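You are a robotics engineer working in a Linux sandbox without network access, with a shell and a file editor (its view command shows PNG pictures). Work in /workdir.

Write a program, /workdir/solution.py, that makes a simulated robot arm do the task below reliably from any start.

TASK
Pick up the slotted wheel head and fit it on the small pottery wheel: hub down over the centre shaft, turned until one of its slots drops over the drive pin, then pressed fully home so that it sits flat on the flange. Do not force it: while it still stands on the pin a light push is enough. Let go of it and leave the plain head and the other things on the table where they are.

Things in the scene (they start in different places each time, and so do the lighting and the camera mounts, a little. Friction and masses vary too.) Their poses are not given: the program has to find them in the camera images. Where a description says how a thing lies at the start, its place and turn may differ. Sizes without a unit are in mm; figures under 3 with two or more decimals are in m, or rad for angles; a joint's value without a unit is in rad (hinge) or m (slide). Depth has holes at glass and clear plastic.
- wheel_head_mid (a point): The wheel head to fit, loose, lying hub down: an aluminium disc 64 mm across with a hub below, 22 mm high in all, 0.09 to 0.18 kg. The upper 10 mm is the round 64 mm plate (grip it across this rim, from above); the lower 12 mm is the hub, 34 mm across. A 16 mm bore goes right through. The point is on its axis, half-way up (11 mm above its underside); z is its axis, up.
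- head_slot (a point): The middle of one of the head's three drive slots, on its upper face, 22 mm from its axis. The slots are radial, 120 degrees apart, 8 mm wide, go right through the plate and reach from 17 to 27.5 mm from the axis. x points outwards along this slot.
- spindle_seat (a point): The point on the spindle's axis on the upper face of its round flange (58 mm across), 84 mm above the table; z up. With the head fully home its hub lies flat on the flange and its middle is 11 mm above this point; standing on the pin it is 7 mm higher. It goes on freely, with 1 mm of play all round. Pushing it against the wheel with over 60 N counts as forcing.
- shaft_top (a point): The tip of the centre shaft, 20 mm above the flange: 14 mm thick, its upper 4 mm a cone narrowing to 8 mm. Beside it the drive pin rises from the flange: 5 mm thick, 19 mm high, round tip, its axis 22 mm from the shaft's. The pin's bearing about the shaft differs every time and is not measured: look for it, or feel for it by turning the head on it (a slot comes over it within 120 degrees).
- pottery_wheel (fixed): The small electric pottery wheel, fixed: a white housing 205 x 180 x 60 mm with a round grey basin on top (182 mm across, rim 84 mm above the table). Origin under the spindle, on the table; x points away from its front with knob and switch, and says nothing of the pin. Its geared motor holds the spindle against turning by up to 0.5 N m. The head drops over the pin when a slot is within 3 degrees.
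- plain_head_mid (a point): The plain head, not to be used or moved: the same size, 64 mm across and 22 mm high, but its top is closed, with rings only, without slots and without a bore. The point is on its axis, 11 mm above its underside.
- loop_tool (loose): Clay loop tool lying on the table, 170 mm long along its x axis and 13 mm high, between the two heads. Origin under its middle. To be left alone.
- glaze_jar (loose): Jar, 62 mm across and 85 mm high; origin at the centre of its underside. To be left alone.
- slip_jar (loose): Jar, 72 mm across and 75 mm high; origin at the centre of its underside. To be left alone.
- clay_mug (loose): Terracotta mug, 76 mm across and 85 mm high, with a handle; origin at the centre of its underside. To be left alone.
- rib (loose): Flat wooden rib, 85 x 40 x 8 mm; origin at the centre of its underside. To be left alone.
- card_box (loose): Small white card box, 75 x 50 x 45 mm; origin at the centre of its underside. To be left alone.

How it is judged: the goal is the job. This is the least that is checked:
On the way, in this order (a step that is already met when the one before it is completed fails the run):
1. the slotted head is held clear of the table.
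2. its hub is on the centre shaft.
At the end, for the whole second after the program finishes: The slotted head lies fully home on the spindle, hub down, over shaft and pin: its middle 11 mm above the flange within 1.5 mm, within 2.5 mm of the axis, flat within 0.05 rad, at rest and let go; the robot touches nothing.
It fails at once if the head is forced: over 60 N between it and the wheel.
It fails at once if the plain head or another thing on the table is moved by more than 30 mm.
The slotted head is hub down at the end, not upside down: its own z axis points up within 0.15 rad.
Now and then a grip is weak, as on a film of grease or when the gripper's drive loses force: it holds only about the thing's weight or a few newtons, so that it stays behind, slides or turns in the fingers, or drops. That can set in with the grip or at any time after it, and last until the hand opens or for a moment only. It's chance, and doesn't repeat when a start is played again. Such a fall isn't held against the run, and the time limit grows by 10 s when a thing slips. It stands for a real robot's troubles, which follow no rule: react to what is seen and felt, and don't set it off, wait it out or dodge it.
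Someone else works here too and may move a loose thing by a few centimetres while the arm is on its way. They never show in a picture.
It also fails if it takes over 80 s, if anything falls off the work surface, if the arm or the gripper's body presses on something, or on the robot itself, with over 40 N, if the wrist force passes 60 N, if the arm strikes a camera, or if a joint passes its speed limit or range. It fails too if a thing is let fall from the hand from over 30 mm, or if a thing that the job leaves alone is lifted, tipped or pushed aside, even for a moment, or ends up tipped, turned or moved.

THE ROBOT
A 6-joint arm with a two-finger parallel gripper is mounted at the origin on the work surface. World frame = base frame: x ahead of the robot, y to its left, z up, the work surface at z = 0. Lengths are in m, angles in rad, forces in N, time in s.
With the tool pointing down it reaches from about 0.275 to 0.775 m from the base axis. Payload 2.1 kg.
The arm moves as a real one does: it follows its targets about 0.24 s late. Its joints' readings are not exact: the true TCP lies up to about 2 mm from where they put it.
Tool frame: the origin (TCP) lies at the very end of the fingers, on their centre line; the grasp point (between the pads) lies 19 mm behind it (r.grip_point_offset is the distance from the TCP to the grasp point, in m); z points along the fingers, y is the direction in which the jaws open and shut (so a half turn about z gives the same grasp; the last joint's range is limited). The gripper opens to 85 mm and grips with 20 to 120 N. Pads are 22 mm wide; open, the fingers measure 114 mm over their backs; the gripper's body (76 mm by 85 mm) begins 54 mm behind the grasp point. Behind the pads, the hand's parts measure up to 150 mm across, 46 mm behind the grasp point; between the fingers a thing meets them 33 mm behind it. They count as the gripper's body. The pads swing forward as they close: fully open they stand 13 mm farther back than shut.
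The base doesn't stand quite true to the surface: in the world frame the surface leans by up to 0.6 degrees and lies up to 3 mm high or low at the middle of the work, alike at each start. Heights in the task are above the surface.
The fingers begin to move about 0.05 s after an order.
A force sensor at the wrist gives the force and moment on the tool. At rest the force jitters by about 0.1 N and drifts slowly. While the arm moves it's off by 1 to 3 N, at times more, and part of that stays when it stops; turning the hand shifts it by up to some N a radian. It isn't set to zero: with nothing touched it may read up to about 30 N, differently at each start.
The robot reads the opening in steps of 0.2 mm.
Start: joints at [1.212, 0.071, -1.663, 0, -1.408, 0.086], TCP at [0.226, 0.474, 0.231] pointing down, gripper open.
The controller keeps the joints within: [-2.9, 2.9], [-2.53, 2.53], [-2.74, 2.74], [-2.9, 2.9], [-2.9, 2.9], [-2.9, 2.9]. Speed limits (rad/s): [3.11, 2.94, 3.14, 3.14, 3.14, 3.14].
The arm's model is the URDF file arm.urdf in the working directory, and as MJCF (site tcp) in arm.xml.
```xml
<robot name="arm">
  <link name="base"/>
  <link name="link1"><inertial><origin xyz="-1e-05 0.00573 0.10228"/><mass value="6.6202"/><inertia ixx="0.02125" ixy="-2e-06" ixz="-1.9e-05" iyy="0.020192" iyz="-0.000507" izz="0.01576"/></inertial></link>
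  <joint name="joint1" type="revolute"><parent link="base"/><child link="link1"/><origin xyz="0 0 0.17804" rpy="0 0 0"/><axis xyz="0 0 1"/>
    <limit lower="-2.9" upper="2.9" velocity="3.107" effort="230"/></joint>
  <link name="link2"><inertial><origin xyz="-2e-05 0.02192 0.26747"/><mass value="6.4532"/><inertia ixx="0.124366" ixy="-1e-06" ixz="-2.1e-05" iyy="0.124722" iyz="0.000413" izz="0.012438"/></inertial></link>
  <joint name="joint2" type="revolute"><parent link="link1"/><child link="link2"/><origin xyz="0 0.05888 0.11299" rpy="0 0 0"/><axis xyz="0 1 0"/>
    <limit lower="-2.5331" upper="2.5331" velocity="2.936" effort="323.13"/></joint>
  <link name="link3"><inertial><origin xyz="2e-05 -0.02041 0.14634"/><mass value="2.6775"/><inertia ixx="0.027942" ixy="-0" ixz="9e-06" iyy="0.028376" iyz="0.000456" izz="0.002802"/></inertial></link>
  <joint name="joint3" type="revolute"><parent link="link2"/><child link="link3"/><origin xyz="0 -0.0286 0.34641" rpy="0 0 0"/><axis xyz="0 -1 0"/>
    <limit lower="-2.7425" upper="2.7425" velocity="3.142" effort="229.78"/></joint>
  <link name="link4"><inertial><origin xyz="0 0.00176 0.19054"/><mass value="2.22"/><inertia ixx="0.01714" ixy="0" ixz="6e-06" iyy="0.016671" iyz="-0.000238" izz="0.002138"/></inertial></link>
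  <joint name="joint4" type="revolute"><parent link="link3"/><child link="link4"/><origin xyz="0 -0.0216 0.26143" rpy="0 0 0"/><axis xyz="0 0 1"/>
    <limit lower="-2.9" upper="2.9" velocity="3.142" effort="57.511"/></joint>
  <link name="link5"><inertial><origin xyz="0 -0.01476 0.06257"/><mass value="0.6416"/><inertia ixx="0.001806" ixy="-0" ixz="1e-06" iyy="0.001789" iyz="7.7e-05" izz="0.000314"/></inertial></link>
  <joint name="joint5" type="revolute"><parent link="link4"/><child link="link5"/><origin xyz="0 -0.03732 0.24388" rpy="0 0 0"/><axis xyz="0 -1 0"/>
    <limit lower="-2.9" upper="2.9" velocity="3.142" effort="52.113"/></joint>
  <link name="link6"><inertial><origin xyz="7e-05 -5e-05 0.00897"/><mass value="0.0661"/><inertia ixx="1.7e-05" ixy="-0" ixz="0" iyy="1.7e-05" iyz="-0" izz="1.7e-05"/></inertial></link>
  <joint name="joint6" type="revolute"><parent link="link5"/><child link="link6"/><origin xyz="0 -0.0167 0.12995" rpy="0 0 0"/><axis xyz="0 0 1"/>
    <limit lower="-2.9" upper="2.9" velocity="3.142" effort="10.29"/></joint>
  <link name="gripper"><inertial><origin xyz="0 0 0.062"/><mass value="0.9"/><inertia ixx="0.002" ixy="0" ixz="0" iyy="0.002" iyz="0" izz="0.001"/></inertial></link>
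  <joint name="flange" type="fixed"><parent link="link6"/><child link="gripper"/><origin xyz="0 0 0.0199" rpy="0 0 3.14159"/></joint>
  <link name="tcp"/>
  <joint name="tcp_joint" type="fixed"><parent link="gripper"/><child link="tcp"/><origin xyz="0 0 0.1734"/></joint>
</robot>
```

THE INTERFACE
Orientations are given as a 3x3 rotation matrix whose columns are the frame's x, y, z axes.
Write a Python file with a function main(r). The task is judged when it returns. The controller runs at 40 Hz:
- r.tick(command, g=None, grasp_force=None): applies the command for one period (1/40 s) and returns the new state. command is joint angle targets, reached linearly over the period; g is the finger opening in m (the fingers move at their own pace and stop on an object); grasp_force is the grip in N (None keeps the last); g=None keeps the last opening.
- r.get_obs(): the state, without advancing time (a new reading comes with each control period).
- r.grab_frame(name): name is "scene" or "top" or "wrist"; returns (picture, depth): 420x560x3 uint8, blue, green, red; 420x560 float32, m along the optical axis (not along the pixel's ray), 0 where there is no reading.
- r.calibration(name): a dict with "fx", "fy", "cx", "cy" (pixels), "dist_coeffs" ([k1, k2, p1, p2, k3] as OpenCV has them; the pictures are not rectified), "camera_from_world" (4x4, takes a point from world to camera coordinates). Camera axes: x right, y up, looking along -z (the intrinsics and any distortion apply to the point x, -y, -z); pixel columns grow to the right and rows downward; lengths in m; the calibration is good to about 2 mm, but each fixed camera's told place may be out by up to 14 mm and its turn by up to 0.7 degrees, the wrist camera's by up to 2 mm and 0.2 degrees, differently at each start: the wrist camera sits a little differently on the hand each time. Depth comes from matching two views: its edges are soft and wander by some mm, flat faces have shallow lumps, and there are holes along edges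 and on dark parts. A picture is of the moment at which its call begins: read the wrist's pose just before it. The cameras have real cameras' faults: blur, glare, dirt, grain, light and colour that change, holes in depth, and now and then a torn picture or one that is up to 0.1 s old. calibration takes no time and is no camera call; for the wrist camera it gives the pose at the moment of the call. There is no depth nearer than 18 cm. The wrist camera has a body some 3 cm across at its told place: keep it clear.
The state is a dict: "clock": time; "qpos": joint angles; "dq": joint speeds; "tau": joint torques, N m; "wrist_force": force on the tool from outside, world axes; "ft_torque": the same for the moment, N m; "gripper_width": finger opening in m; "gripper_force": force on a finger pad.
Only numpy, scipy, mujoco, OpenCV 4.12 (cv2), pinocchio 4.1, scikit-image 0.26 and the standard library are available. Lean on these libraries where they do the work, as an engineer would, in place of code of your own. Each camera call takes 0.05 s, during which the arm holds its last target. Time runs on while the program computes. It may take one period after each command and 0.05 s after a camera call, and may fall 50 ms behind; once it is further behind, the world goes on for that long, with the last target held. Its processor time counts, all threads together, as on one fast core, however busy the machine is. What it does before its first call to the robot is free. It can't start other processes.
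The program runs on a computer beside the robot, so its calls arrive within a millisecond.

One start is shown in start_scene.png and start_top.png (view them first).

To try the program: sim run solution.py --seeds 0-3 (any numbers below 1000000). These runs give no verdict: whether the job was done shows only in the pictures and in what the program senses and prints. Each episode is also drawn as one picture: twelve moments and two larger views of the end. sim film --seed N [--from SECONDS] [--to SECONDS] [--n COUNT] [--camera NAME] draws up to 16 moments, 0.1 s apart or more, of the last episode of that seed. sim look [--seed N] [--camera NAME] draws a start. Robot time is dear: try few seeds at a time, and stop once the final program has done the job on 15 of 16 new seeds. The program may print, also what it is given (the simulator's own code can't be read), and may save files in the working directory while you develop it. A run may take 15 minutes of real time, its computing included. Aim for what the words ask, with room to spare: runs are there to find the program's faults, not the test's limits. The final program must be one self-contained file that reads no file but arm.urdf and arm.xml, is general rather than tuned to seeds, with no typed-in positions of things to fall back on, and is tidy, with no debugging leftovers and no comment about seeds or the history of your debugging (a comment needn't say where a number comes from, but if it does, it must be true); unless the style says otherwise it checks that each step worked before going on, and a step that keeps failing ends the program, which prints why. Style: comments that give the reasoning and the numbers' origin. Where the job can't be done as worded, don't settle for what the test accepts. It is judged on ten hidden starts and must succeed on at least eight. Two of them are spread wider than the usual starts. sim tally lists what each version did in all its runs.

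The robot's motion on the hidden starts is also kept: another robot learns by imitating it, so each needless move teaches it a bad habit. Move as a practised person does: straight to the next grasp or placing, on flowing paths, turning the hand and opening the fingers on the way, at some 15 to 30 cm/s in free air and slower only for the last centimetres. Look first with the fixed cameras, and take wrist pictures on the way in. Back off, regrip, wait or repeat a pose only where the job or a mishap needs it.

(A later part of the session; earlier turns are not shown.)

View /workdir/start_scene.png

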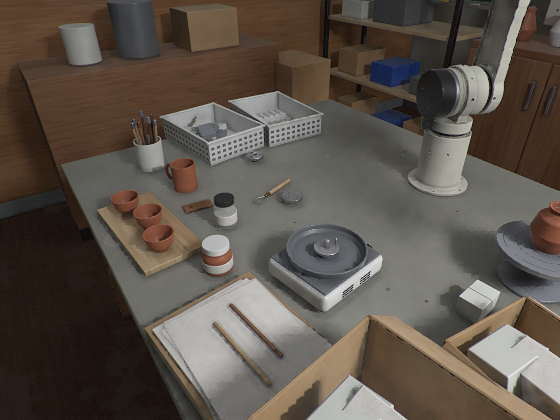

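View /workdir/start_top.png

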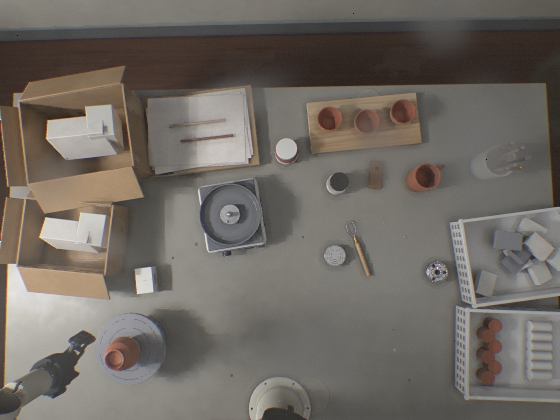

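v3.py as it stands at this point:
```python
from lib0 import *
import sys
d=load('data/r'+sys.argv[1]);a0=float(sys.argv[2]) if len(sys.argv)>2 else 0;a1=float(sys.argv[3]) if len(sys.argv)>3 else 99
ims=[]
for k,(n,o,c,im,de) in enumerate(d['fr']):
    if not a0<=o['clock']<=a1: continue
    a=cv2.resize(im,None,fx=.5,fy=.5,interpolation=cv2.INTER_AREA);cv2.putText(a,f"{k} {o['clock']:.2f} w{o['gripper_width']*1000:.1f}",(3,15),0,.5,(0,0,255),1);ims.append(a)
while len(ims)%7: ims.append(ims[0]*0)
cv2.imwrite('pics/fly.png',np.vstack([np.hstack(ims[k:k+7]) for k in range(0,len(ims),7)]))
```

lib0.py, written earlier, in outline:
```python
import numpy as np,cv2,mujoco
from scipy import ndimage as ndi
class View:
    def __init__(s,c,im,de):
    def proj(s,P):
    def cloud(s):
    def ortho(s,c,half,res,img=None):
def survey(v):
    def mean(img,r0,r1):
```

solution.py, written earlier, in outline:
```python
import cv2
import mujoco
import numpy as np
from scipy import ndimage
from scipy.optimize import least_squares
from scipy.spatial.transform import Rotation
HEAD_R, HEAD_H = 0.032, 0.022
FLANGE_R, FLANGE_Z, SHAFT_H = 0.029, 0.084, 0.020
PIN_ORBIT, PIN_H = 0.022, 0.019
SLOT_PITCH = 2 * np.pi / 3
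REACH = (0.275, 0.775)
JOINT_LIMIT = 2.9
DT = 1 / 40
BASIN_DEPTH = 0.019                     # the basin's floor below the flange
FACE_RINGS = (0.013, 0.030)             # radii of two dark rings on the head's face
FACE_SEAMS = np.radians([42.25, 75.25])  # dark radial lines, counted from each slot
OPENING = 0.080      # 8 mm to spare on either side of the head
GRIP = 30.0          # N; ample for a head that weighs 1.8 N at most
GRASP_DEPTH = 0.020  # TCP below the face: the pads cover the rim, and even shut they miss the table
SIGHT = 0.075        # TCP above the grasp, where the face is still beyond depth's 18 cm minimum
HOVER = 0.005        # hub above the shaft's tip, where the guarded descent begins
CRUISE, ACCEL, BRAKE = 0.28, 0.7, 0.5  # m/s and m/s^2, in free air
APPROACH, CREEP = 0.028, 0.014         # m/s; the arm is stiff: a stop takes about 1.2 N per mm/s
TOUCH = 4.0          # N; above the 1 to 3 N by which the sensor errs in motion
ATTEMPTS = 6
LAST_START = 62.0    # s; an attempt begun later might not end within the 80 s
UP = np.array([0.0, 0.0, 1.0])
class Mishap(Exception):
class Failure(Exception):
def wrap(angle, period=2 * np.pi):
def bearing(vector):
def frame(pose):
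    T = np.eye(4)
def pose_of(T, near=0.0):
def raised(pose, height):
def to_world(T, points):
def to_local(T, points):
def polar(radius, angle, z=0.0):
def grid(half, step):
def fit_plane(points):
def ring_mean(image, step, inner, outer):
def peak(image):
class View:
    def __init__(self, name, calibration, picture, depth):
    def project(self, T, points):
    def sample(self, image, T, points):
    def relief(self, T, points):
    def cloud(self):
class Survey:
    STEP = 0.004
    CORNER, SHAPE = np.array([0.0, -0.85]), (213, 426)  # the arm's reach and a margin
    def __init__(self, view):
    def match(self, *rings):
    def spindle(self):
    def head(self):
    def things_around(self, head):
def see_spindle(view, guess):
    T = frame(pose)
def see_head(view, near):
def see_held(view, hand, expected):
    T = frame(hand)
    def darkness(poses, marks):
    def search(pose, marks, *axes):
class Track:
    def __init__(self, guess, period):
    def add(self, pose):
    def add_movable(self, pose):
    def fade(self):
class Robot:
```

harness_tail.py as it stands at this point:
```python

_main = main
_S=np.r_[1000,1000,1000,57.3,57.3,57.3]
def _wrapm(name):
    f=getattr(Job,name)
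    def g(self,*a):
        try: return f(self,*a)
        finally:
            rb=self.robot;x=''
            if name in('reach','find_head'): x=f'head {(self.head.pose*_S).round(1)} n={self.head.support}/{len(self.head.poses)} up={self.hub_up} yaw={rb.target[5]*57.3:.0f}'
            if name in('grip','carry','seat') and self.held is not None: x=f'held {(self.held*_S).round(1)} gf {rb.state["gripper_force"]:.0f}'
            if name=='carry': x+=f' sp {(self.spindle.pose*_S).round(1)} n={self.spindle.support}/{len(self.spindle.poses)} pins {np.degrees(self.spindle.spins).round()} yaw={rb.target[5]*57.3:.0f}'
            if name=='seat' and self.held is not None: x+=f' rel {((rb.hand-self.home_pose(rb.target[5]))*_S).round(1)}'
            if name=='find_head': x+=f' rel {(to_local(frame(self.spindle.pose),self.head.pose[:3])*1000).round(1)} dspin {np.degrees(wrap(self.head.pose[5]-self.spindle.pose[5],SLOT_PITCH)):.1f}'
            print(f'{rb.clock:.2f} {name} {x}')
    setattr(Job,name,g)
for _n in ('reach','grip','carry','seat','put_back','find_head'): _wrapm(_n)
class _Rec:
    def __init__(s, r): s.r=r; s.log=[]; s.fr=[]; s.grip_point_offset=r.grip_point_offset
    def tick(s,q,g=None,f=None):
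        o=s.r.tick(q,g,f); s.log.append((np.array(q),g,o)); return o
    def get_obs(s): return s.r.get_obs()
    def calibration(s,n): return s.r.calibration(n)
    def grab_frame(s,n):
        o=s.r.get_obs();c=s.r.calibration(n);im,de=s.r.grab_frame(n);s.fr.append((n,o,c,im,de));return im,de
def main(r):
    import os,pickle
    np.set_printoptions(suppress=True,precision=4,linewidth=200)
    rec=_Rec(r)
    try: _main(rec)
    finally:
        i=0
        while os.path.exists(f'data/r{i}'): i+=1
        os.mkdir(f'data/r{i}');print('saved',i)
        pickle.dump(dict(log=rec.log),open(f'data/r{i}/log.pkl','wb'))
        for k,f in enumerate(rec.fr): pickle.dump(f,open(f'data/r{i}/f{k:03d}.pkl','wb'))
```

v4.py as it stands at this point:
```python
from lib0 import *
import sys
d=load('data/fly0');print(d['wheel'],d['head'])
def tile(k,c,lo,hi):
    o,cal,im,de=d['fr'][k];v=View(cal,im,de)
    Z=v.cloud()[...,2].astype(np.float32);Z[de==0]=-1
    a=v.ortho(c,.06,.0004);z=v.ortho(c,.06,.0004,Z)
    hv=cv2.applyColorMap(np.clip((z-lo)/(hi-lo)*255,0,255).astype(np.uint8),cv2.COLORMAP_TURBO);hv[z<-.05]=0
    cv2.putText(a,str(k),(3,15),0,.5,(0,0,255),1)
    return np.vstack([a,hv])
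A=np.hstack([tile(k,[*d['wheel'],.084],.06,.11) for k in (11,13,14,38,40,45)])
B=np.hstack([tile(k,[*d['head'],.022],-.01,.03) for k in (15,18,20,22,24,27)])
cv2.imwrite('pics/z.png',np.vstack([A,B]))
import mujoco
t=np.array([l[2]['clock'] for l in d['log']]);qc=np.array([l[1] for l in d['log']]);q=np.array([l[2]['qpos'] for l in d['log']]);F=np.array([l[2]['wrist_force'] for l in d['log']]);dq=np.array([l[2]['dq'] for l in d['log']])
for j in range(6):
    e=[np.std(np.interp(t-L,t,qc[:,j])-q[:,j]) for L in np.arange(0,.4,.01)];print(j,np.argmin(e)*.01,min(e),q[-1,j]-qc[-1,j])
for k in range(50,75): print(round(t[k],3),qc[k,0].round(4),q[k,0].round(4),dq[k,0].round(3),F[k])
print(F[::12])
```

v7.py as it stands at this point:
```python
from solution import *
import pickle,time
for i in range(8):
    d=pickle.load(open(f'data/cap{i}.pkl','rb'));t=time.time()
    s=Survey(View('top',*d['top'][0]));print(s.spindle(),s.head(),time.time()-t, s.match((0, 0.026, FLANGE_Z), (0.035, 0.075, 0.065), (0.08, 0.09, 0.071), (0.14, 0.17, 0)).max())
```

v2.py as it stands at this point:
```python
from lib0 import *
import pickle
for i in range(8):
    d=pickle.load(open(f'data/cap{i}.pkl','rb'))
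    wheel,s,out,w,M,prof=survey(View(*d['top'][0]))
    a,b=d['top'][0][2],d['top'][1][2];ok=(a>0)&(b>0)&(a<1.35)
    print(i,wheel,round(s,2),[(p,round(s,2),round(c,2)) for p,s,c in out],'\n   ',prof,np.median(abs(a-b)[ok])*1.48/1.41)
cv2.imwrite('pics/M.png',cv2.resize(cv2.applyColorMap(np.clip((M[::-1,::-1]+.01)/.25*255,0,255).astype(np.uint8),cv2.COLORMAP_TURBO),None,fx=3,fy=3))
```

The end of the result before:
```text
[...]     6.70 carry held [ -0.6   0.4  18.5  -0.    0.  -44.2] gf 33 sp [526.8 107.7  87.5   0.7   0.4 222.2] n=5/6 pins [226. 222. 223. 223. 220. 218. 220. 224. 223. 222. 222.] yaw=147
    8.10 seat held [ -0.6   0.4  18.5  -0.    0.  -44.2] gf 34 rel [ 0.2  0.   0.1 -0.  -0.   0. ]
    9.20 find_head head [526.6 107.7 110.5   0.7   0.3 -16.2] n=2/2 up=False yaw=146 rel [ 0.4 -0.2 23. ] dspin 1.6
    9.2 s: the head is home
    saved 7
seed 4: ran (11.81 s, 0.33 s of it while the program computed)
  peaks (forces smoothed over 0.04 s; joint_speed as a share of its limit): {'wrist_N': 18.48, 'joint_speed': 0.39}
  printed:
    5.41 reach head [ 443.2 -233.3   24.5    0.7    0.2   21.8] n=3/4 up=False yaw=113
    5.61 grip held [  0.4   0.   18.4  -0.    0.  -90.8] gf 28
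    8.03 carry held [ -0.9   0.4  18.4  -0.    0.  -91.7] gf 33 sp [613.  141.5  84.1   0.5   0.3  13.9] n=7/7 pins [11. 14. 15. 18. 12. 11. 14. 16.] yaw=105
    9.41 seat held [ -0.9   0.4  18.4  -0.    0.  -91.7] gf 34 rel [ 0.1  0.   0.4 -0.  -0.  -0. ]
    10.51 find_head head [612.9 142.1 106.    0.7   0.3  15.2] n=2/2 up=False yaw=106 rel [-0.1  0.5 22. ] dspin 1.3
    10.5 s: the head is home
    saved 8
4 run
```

```bash
cd /workdir; cat > plot.py <<'E'
from solution import *
import pickle,sys
class R0:
    def get_obs(s): return {'qpos':np.zeros(6),'clock':0}
rb=Robot(R0())
rows=[]
for i in sys.argv[1:]:
    L=pickle.load(open(f'data/r{i}/log.pkl','rb'))['log']
    t=np.array([l[2]['clock'] for l in L]);P=np.array([pose_of(rb.kinematics(l[2]['qpos']),1) for l in L])
    v=np.linalg.norm(np.gradient(P[:,:3],t,axis=0),axis=1);F=np.array([l[2]['wrist_force'] for l in L]);w=np.array([l[2]['gripper_width'] for l in L])
    im=np.full((300,1500,3),255,np.uint8);T=max(14,t[-1])
    for s in range(int(T)+1): cv2.line(im,(int(s/T*1150),0),(int(s/T*1150),300),(220,)*3);cv2.putText(im,str(s),(int(s/T*1150),295),0,.4,(0,0,0))
    for y in(0,.1,.2,.3): cv2.line(im,(0,int(280-y*800)),(1150,int(280-y*800)),(220,)*3)
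    for y,c in((v,(0,0,255)),(P[:,2],(255,0,0)),(np.unwrap(P[:,5])/10,(0,150,0)),((F[:,2]-F[0,2])/200,(0,0,0)),(w,(200,0,200))):
        cv2.polylines(im,[np.c_[t/T*1150,280-y*800].astype(np.int32)],False,c,1,cv2.LINE_AA)
    cv2.polylines(im,[np.c_[1330-P[:,1]*330,290-(P[:,0]-.2)*330].astype(np.int32)],False,(0,0,0),1,cv2.LINE_AA)
    cv2.polylines(im,[np.c_[1330-P[:,1]*330,110-P[:,2]*330].astype(np.int32)],False,(255,0,0),1,cv2.LINE_AA)
    cv2.putText(im,f'r{i} red speed, blue z, green yaw/10, black Fz/200',(5,15),0,.5,(0,0,0));rows.append(im)
cv2.imwrite('pics/plot.png',np.vstack(rows))
E
python3 plot.py 9 10 7 8; python3 v3.py 10 0 9
```

View /workdir/pics/plot.png

View /workdir/pics/fly.png

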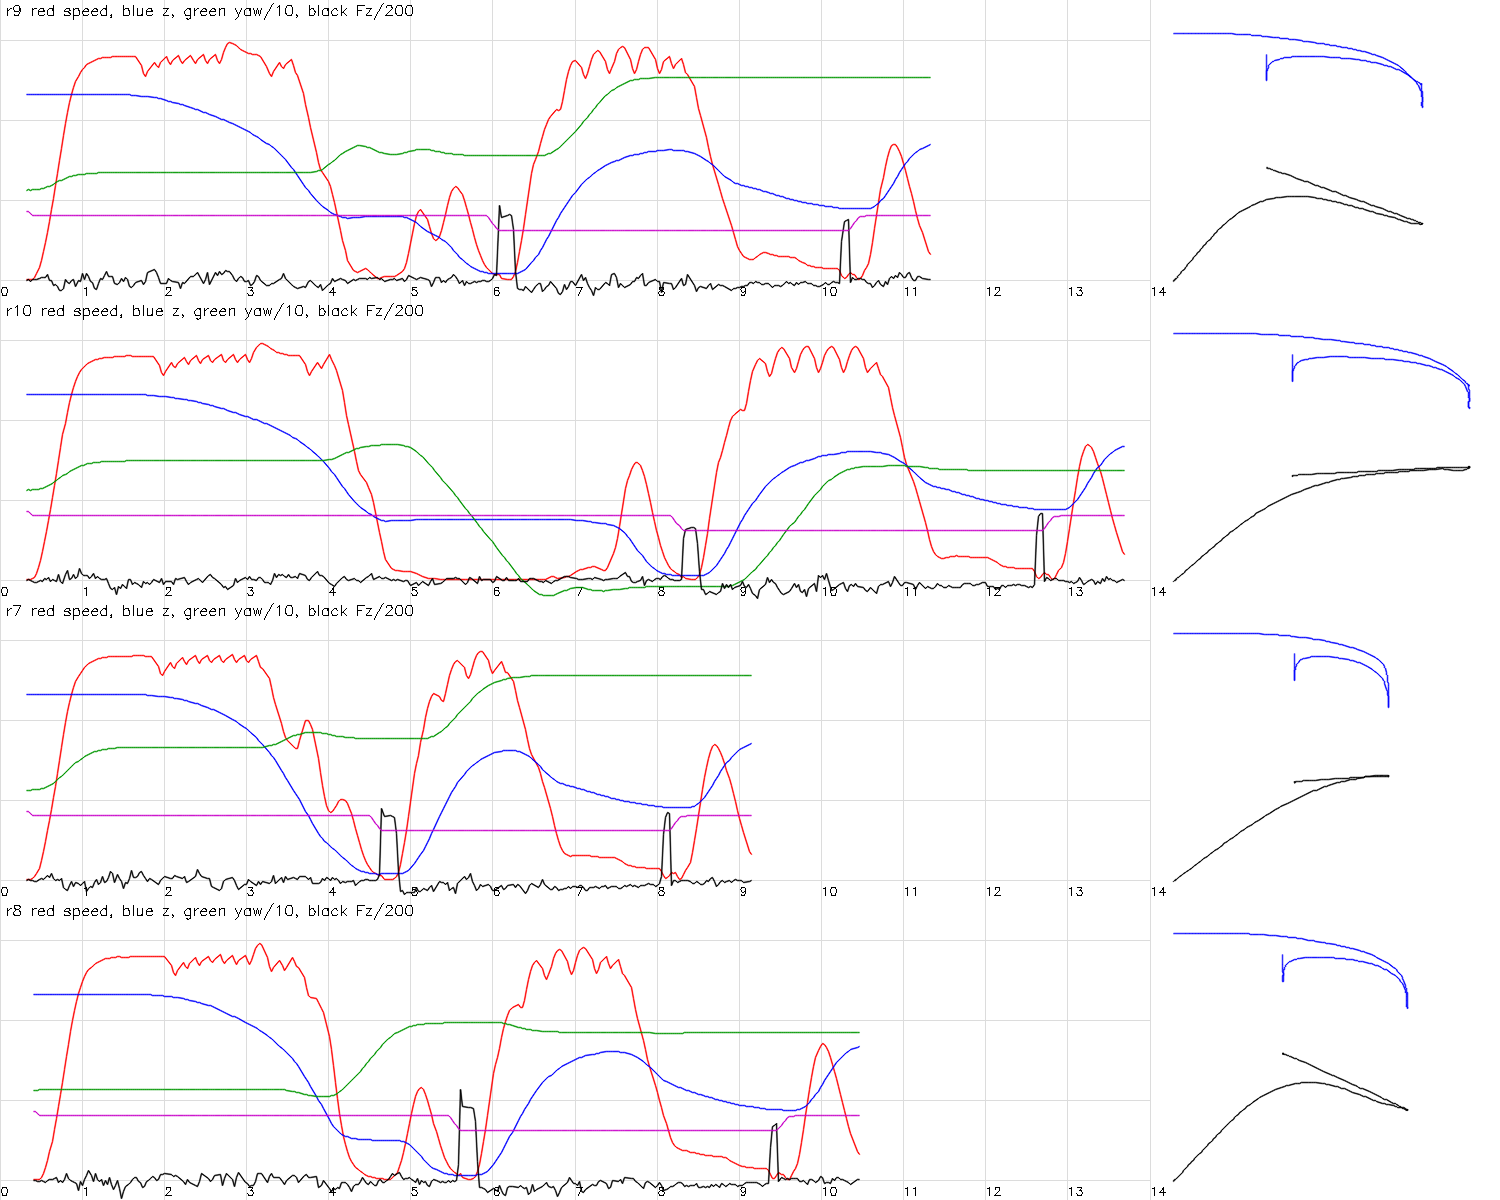

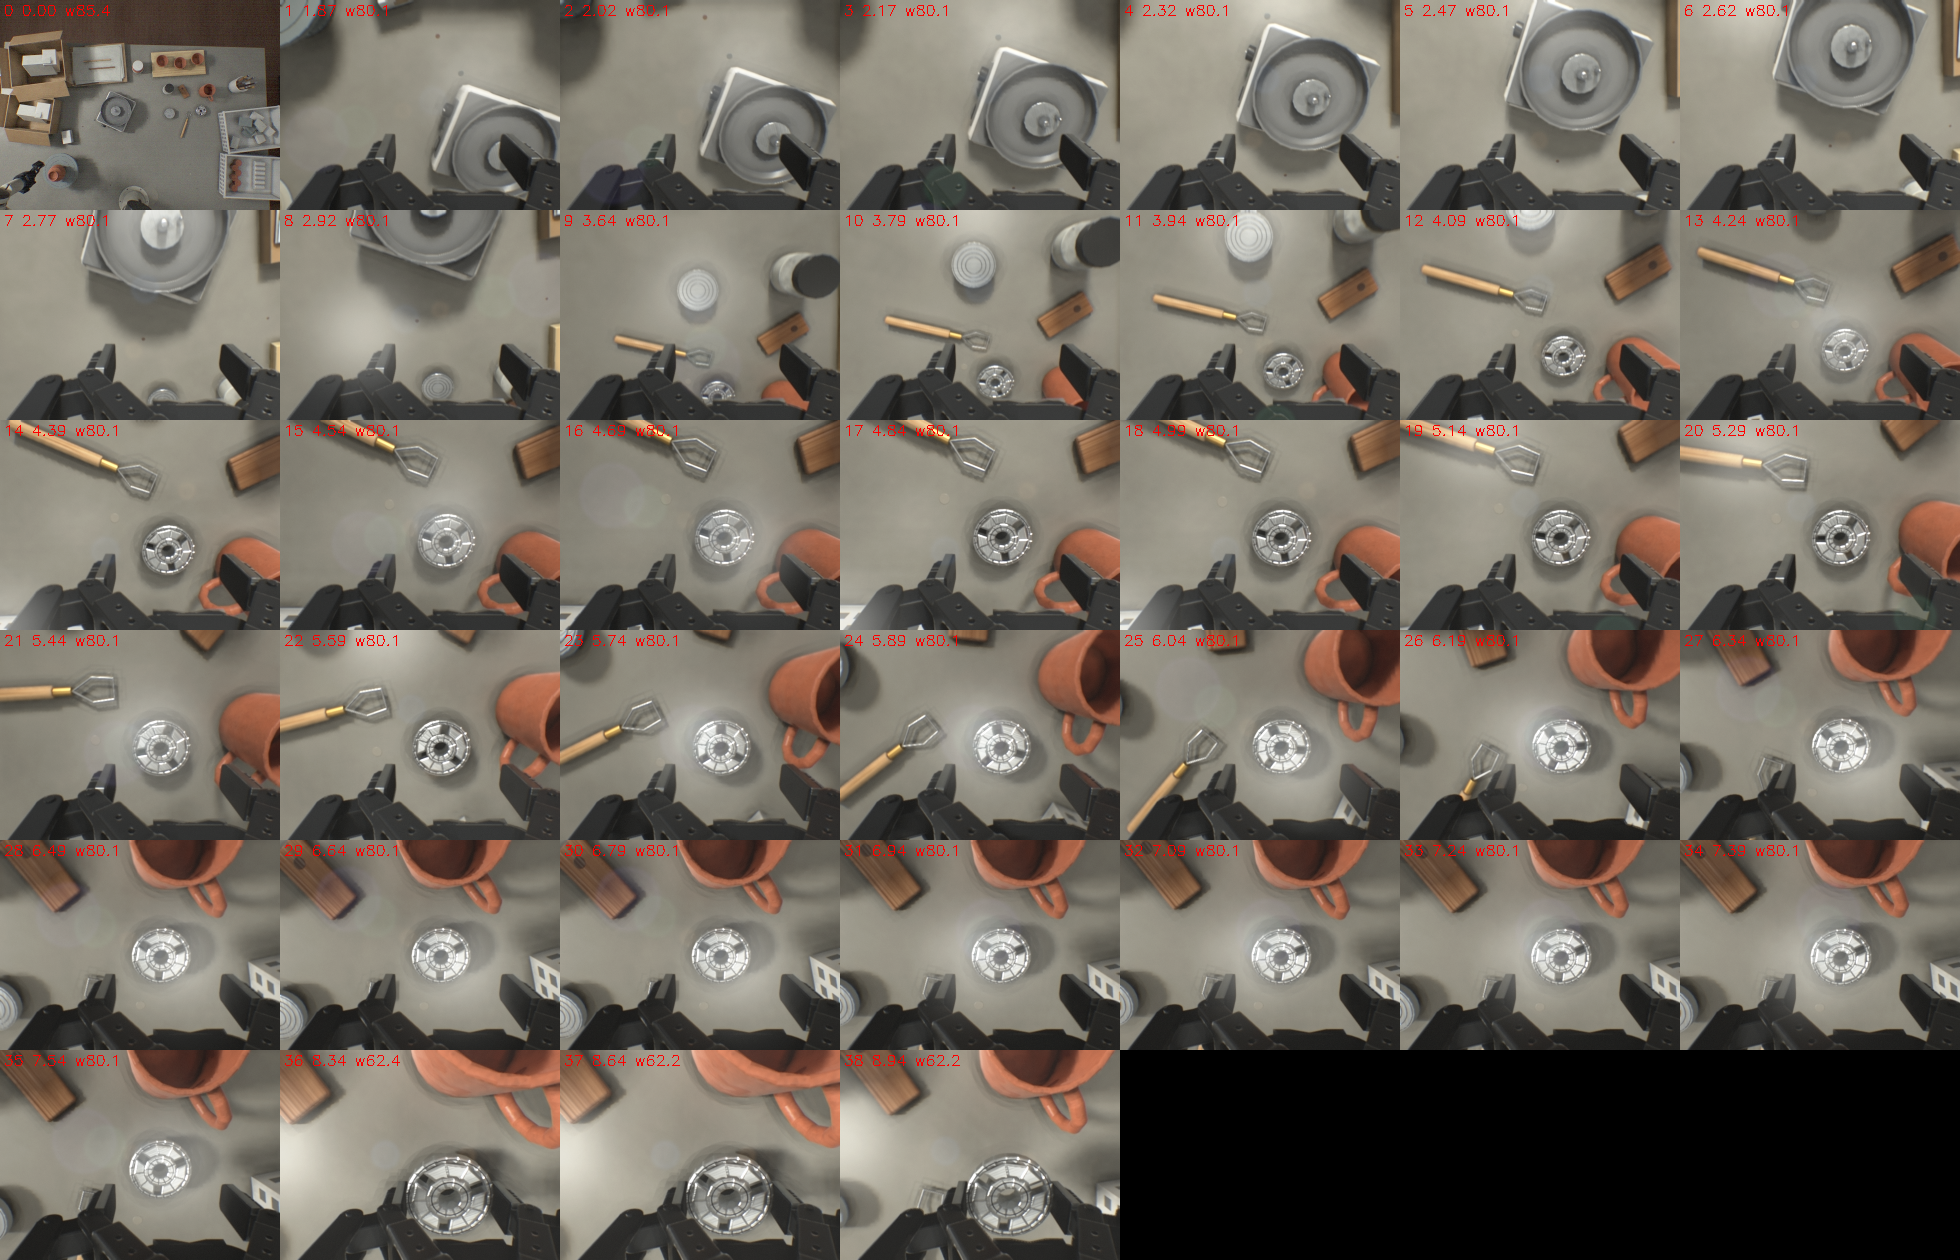

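```bash
cd /workdir; cat > v12.py <<'E'
from solution import *
from lib0 import load
import pickle
class R0:
    def get_obs(s): return {'qpos':np.zeros(6),'clock':0}
rb=Robot(R0())
d=load('data/r0');out=[]
for k,w in ((9,.040),(16,.032)):
    f=d['fr'][k];v=View('wrist',*f[2:]);T=rb.kinematics(f[1]['qpos']);im=cv2.resize(f[3],None,fx=3,fy=3,interpolation=cv2.INTER_CUBIC)
    for s in(-1,1):
        for z in (0,.005,.01,.015,.02,.045):
            u,vv,_=v.project(T,np.array([[.011,s*w,z],[.011,s*(w+.007),z],[-.011,s*w,z]]))
            for a,b in zip(u,vv): cv2.circle(im,(int(a*3+1),int(b*3+1)),2,(0,0,255),-1)
            cv2.putText(im,str(int(z*1000)),(int(u[1]*3+5*s-10*(s<0)),int(vv[1]*3)),0,.4,(0,160,0))
    out.append(im[680:1150,480:1620])
cv2.imwrite('pics/z.png',np.vstack(out))
rows=[]
for i in (2,4):
    c=pickle.load(open(f'data/cap{i}.pkl','rb'))['top'];row=[]
    D=np.array([x[2] for x in c]);n=(D>0).sum(0)
    for de in (D[0],(D.sum(0)/np.maximum(n,1)).astype(np.float32)):
        s=Survey(View('top',c[0][0],c[0][1],de));H=ndimage.median_filter(s.heights,3)[70:190,80:200][::-1,::-1]
        row.append(cv2.resize(cv2.applyColorMap(np.clip((H+.005)/.025*255,0,255).astype(np.uint8),cv2.COLORMAP_TURBO),None,fx=4,fy=4,interpolation=0))
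    rows.append(np.hstack(row))
cv2.imwrite('pics/M.png',np.vstack(rows))
E
python3 v12.py
```

View /workdir/pics/z.png

View /workdir/pics/M.png

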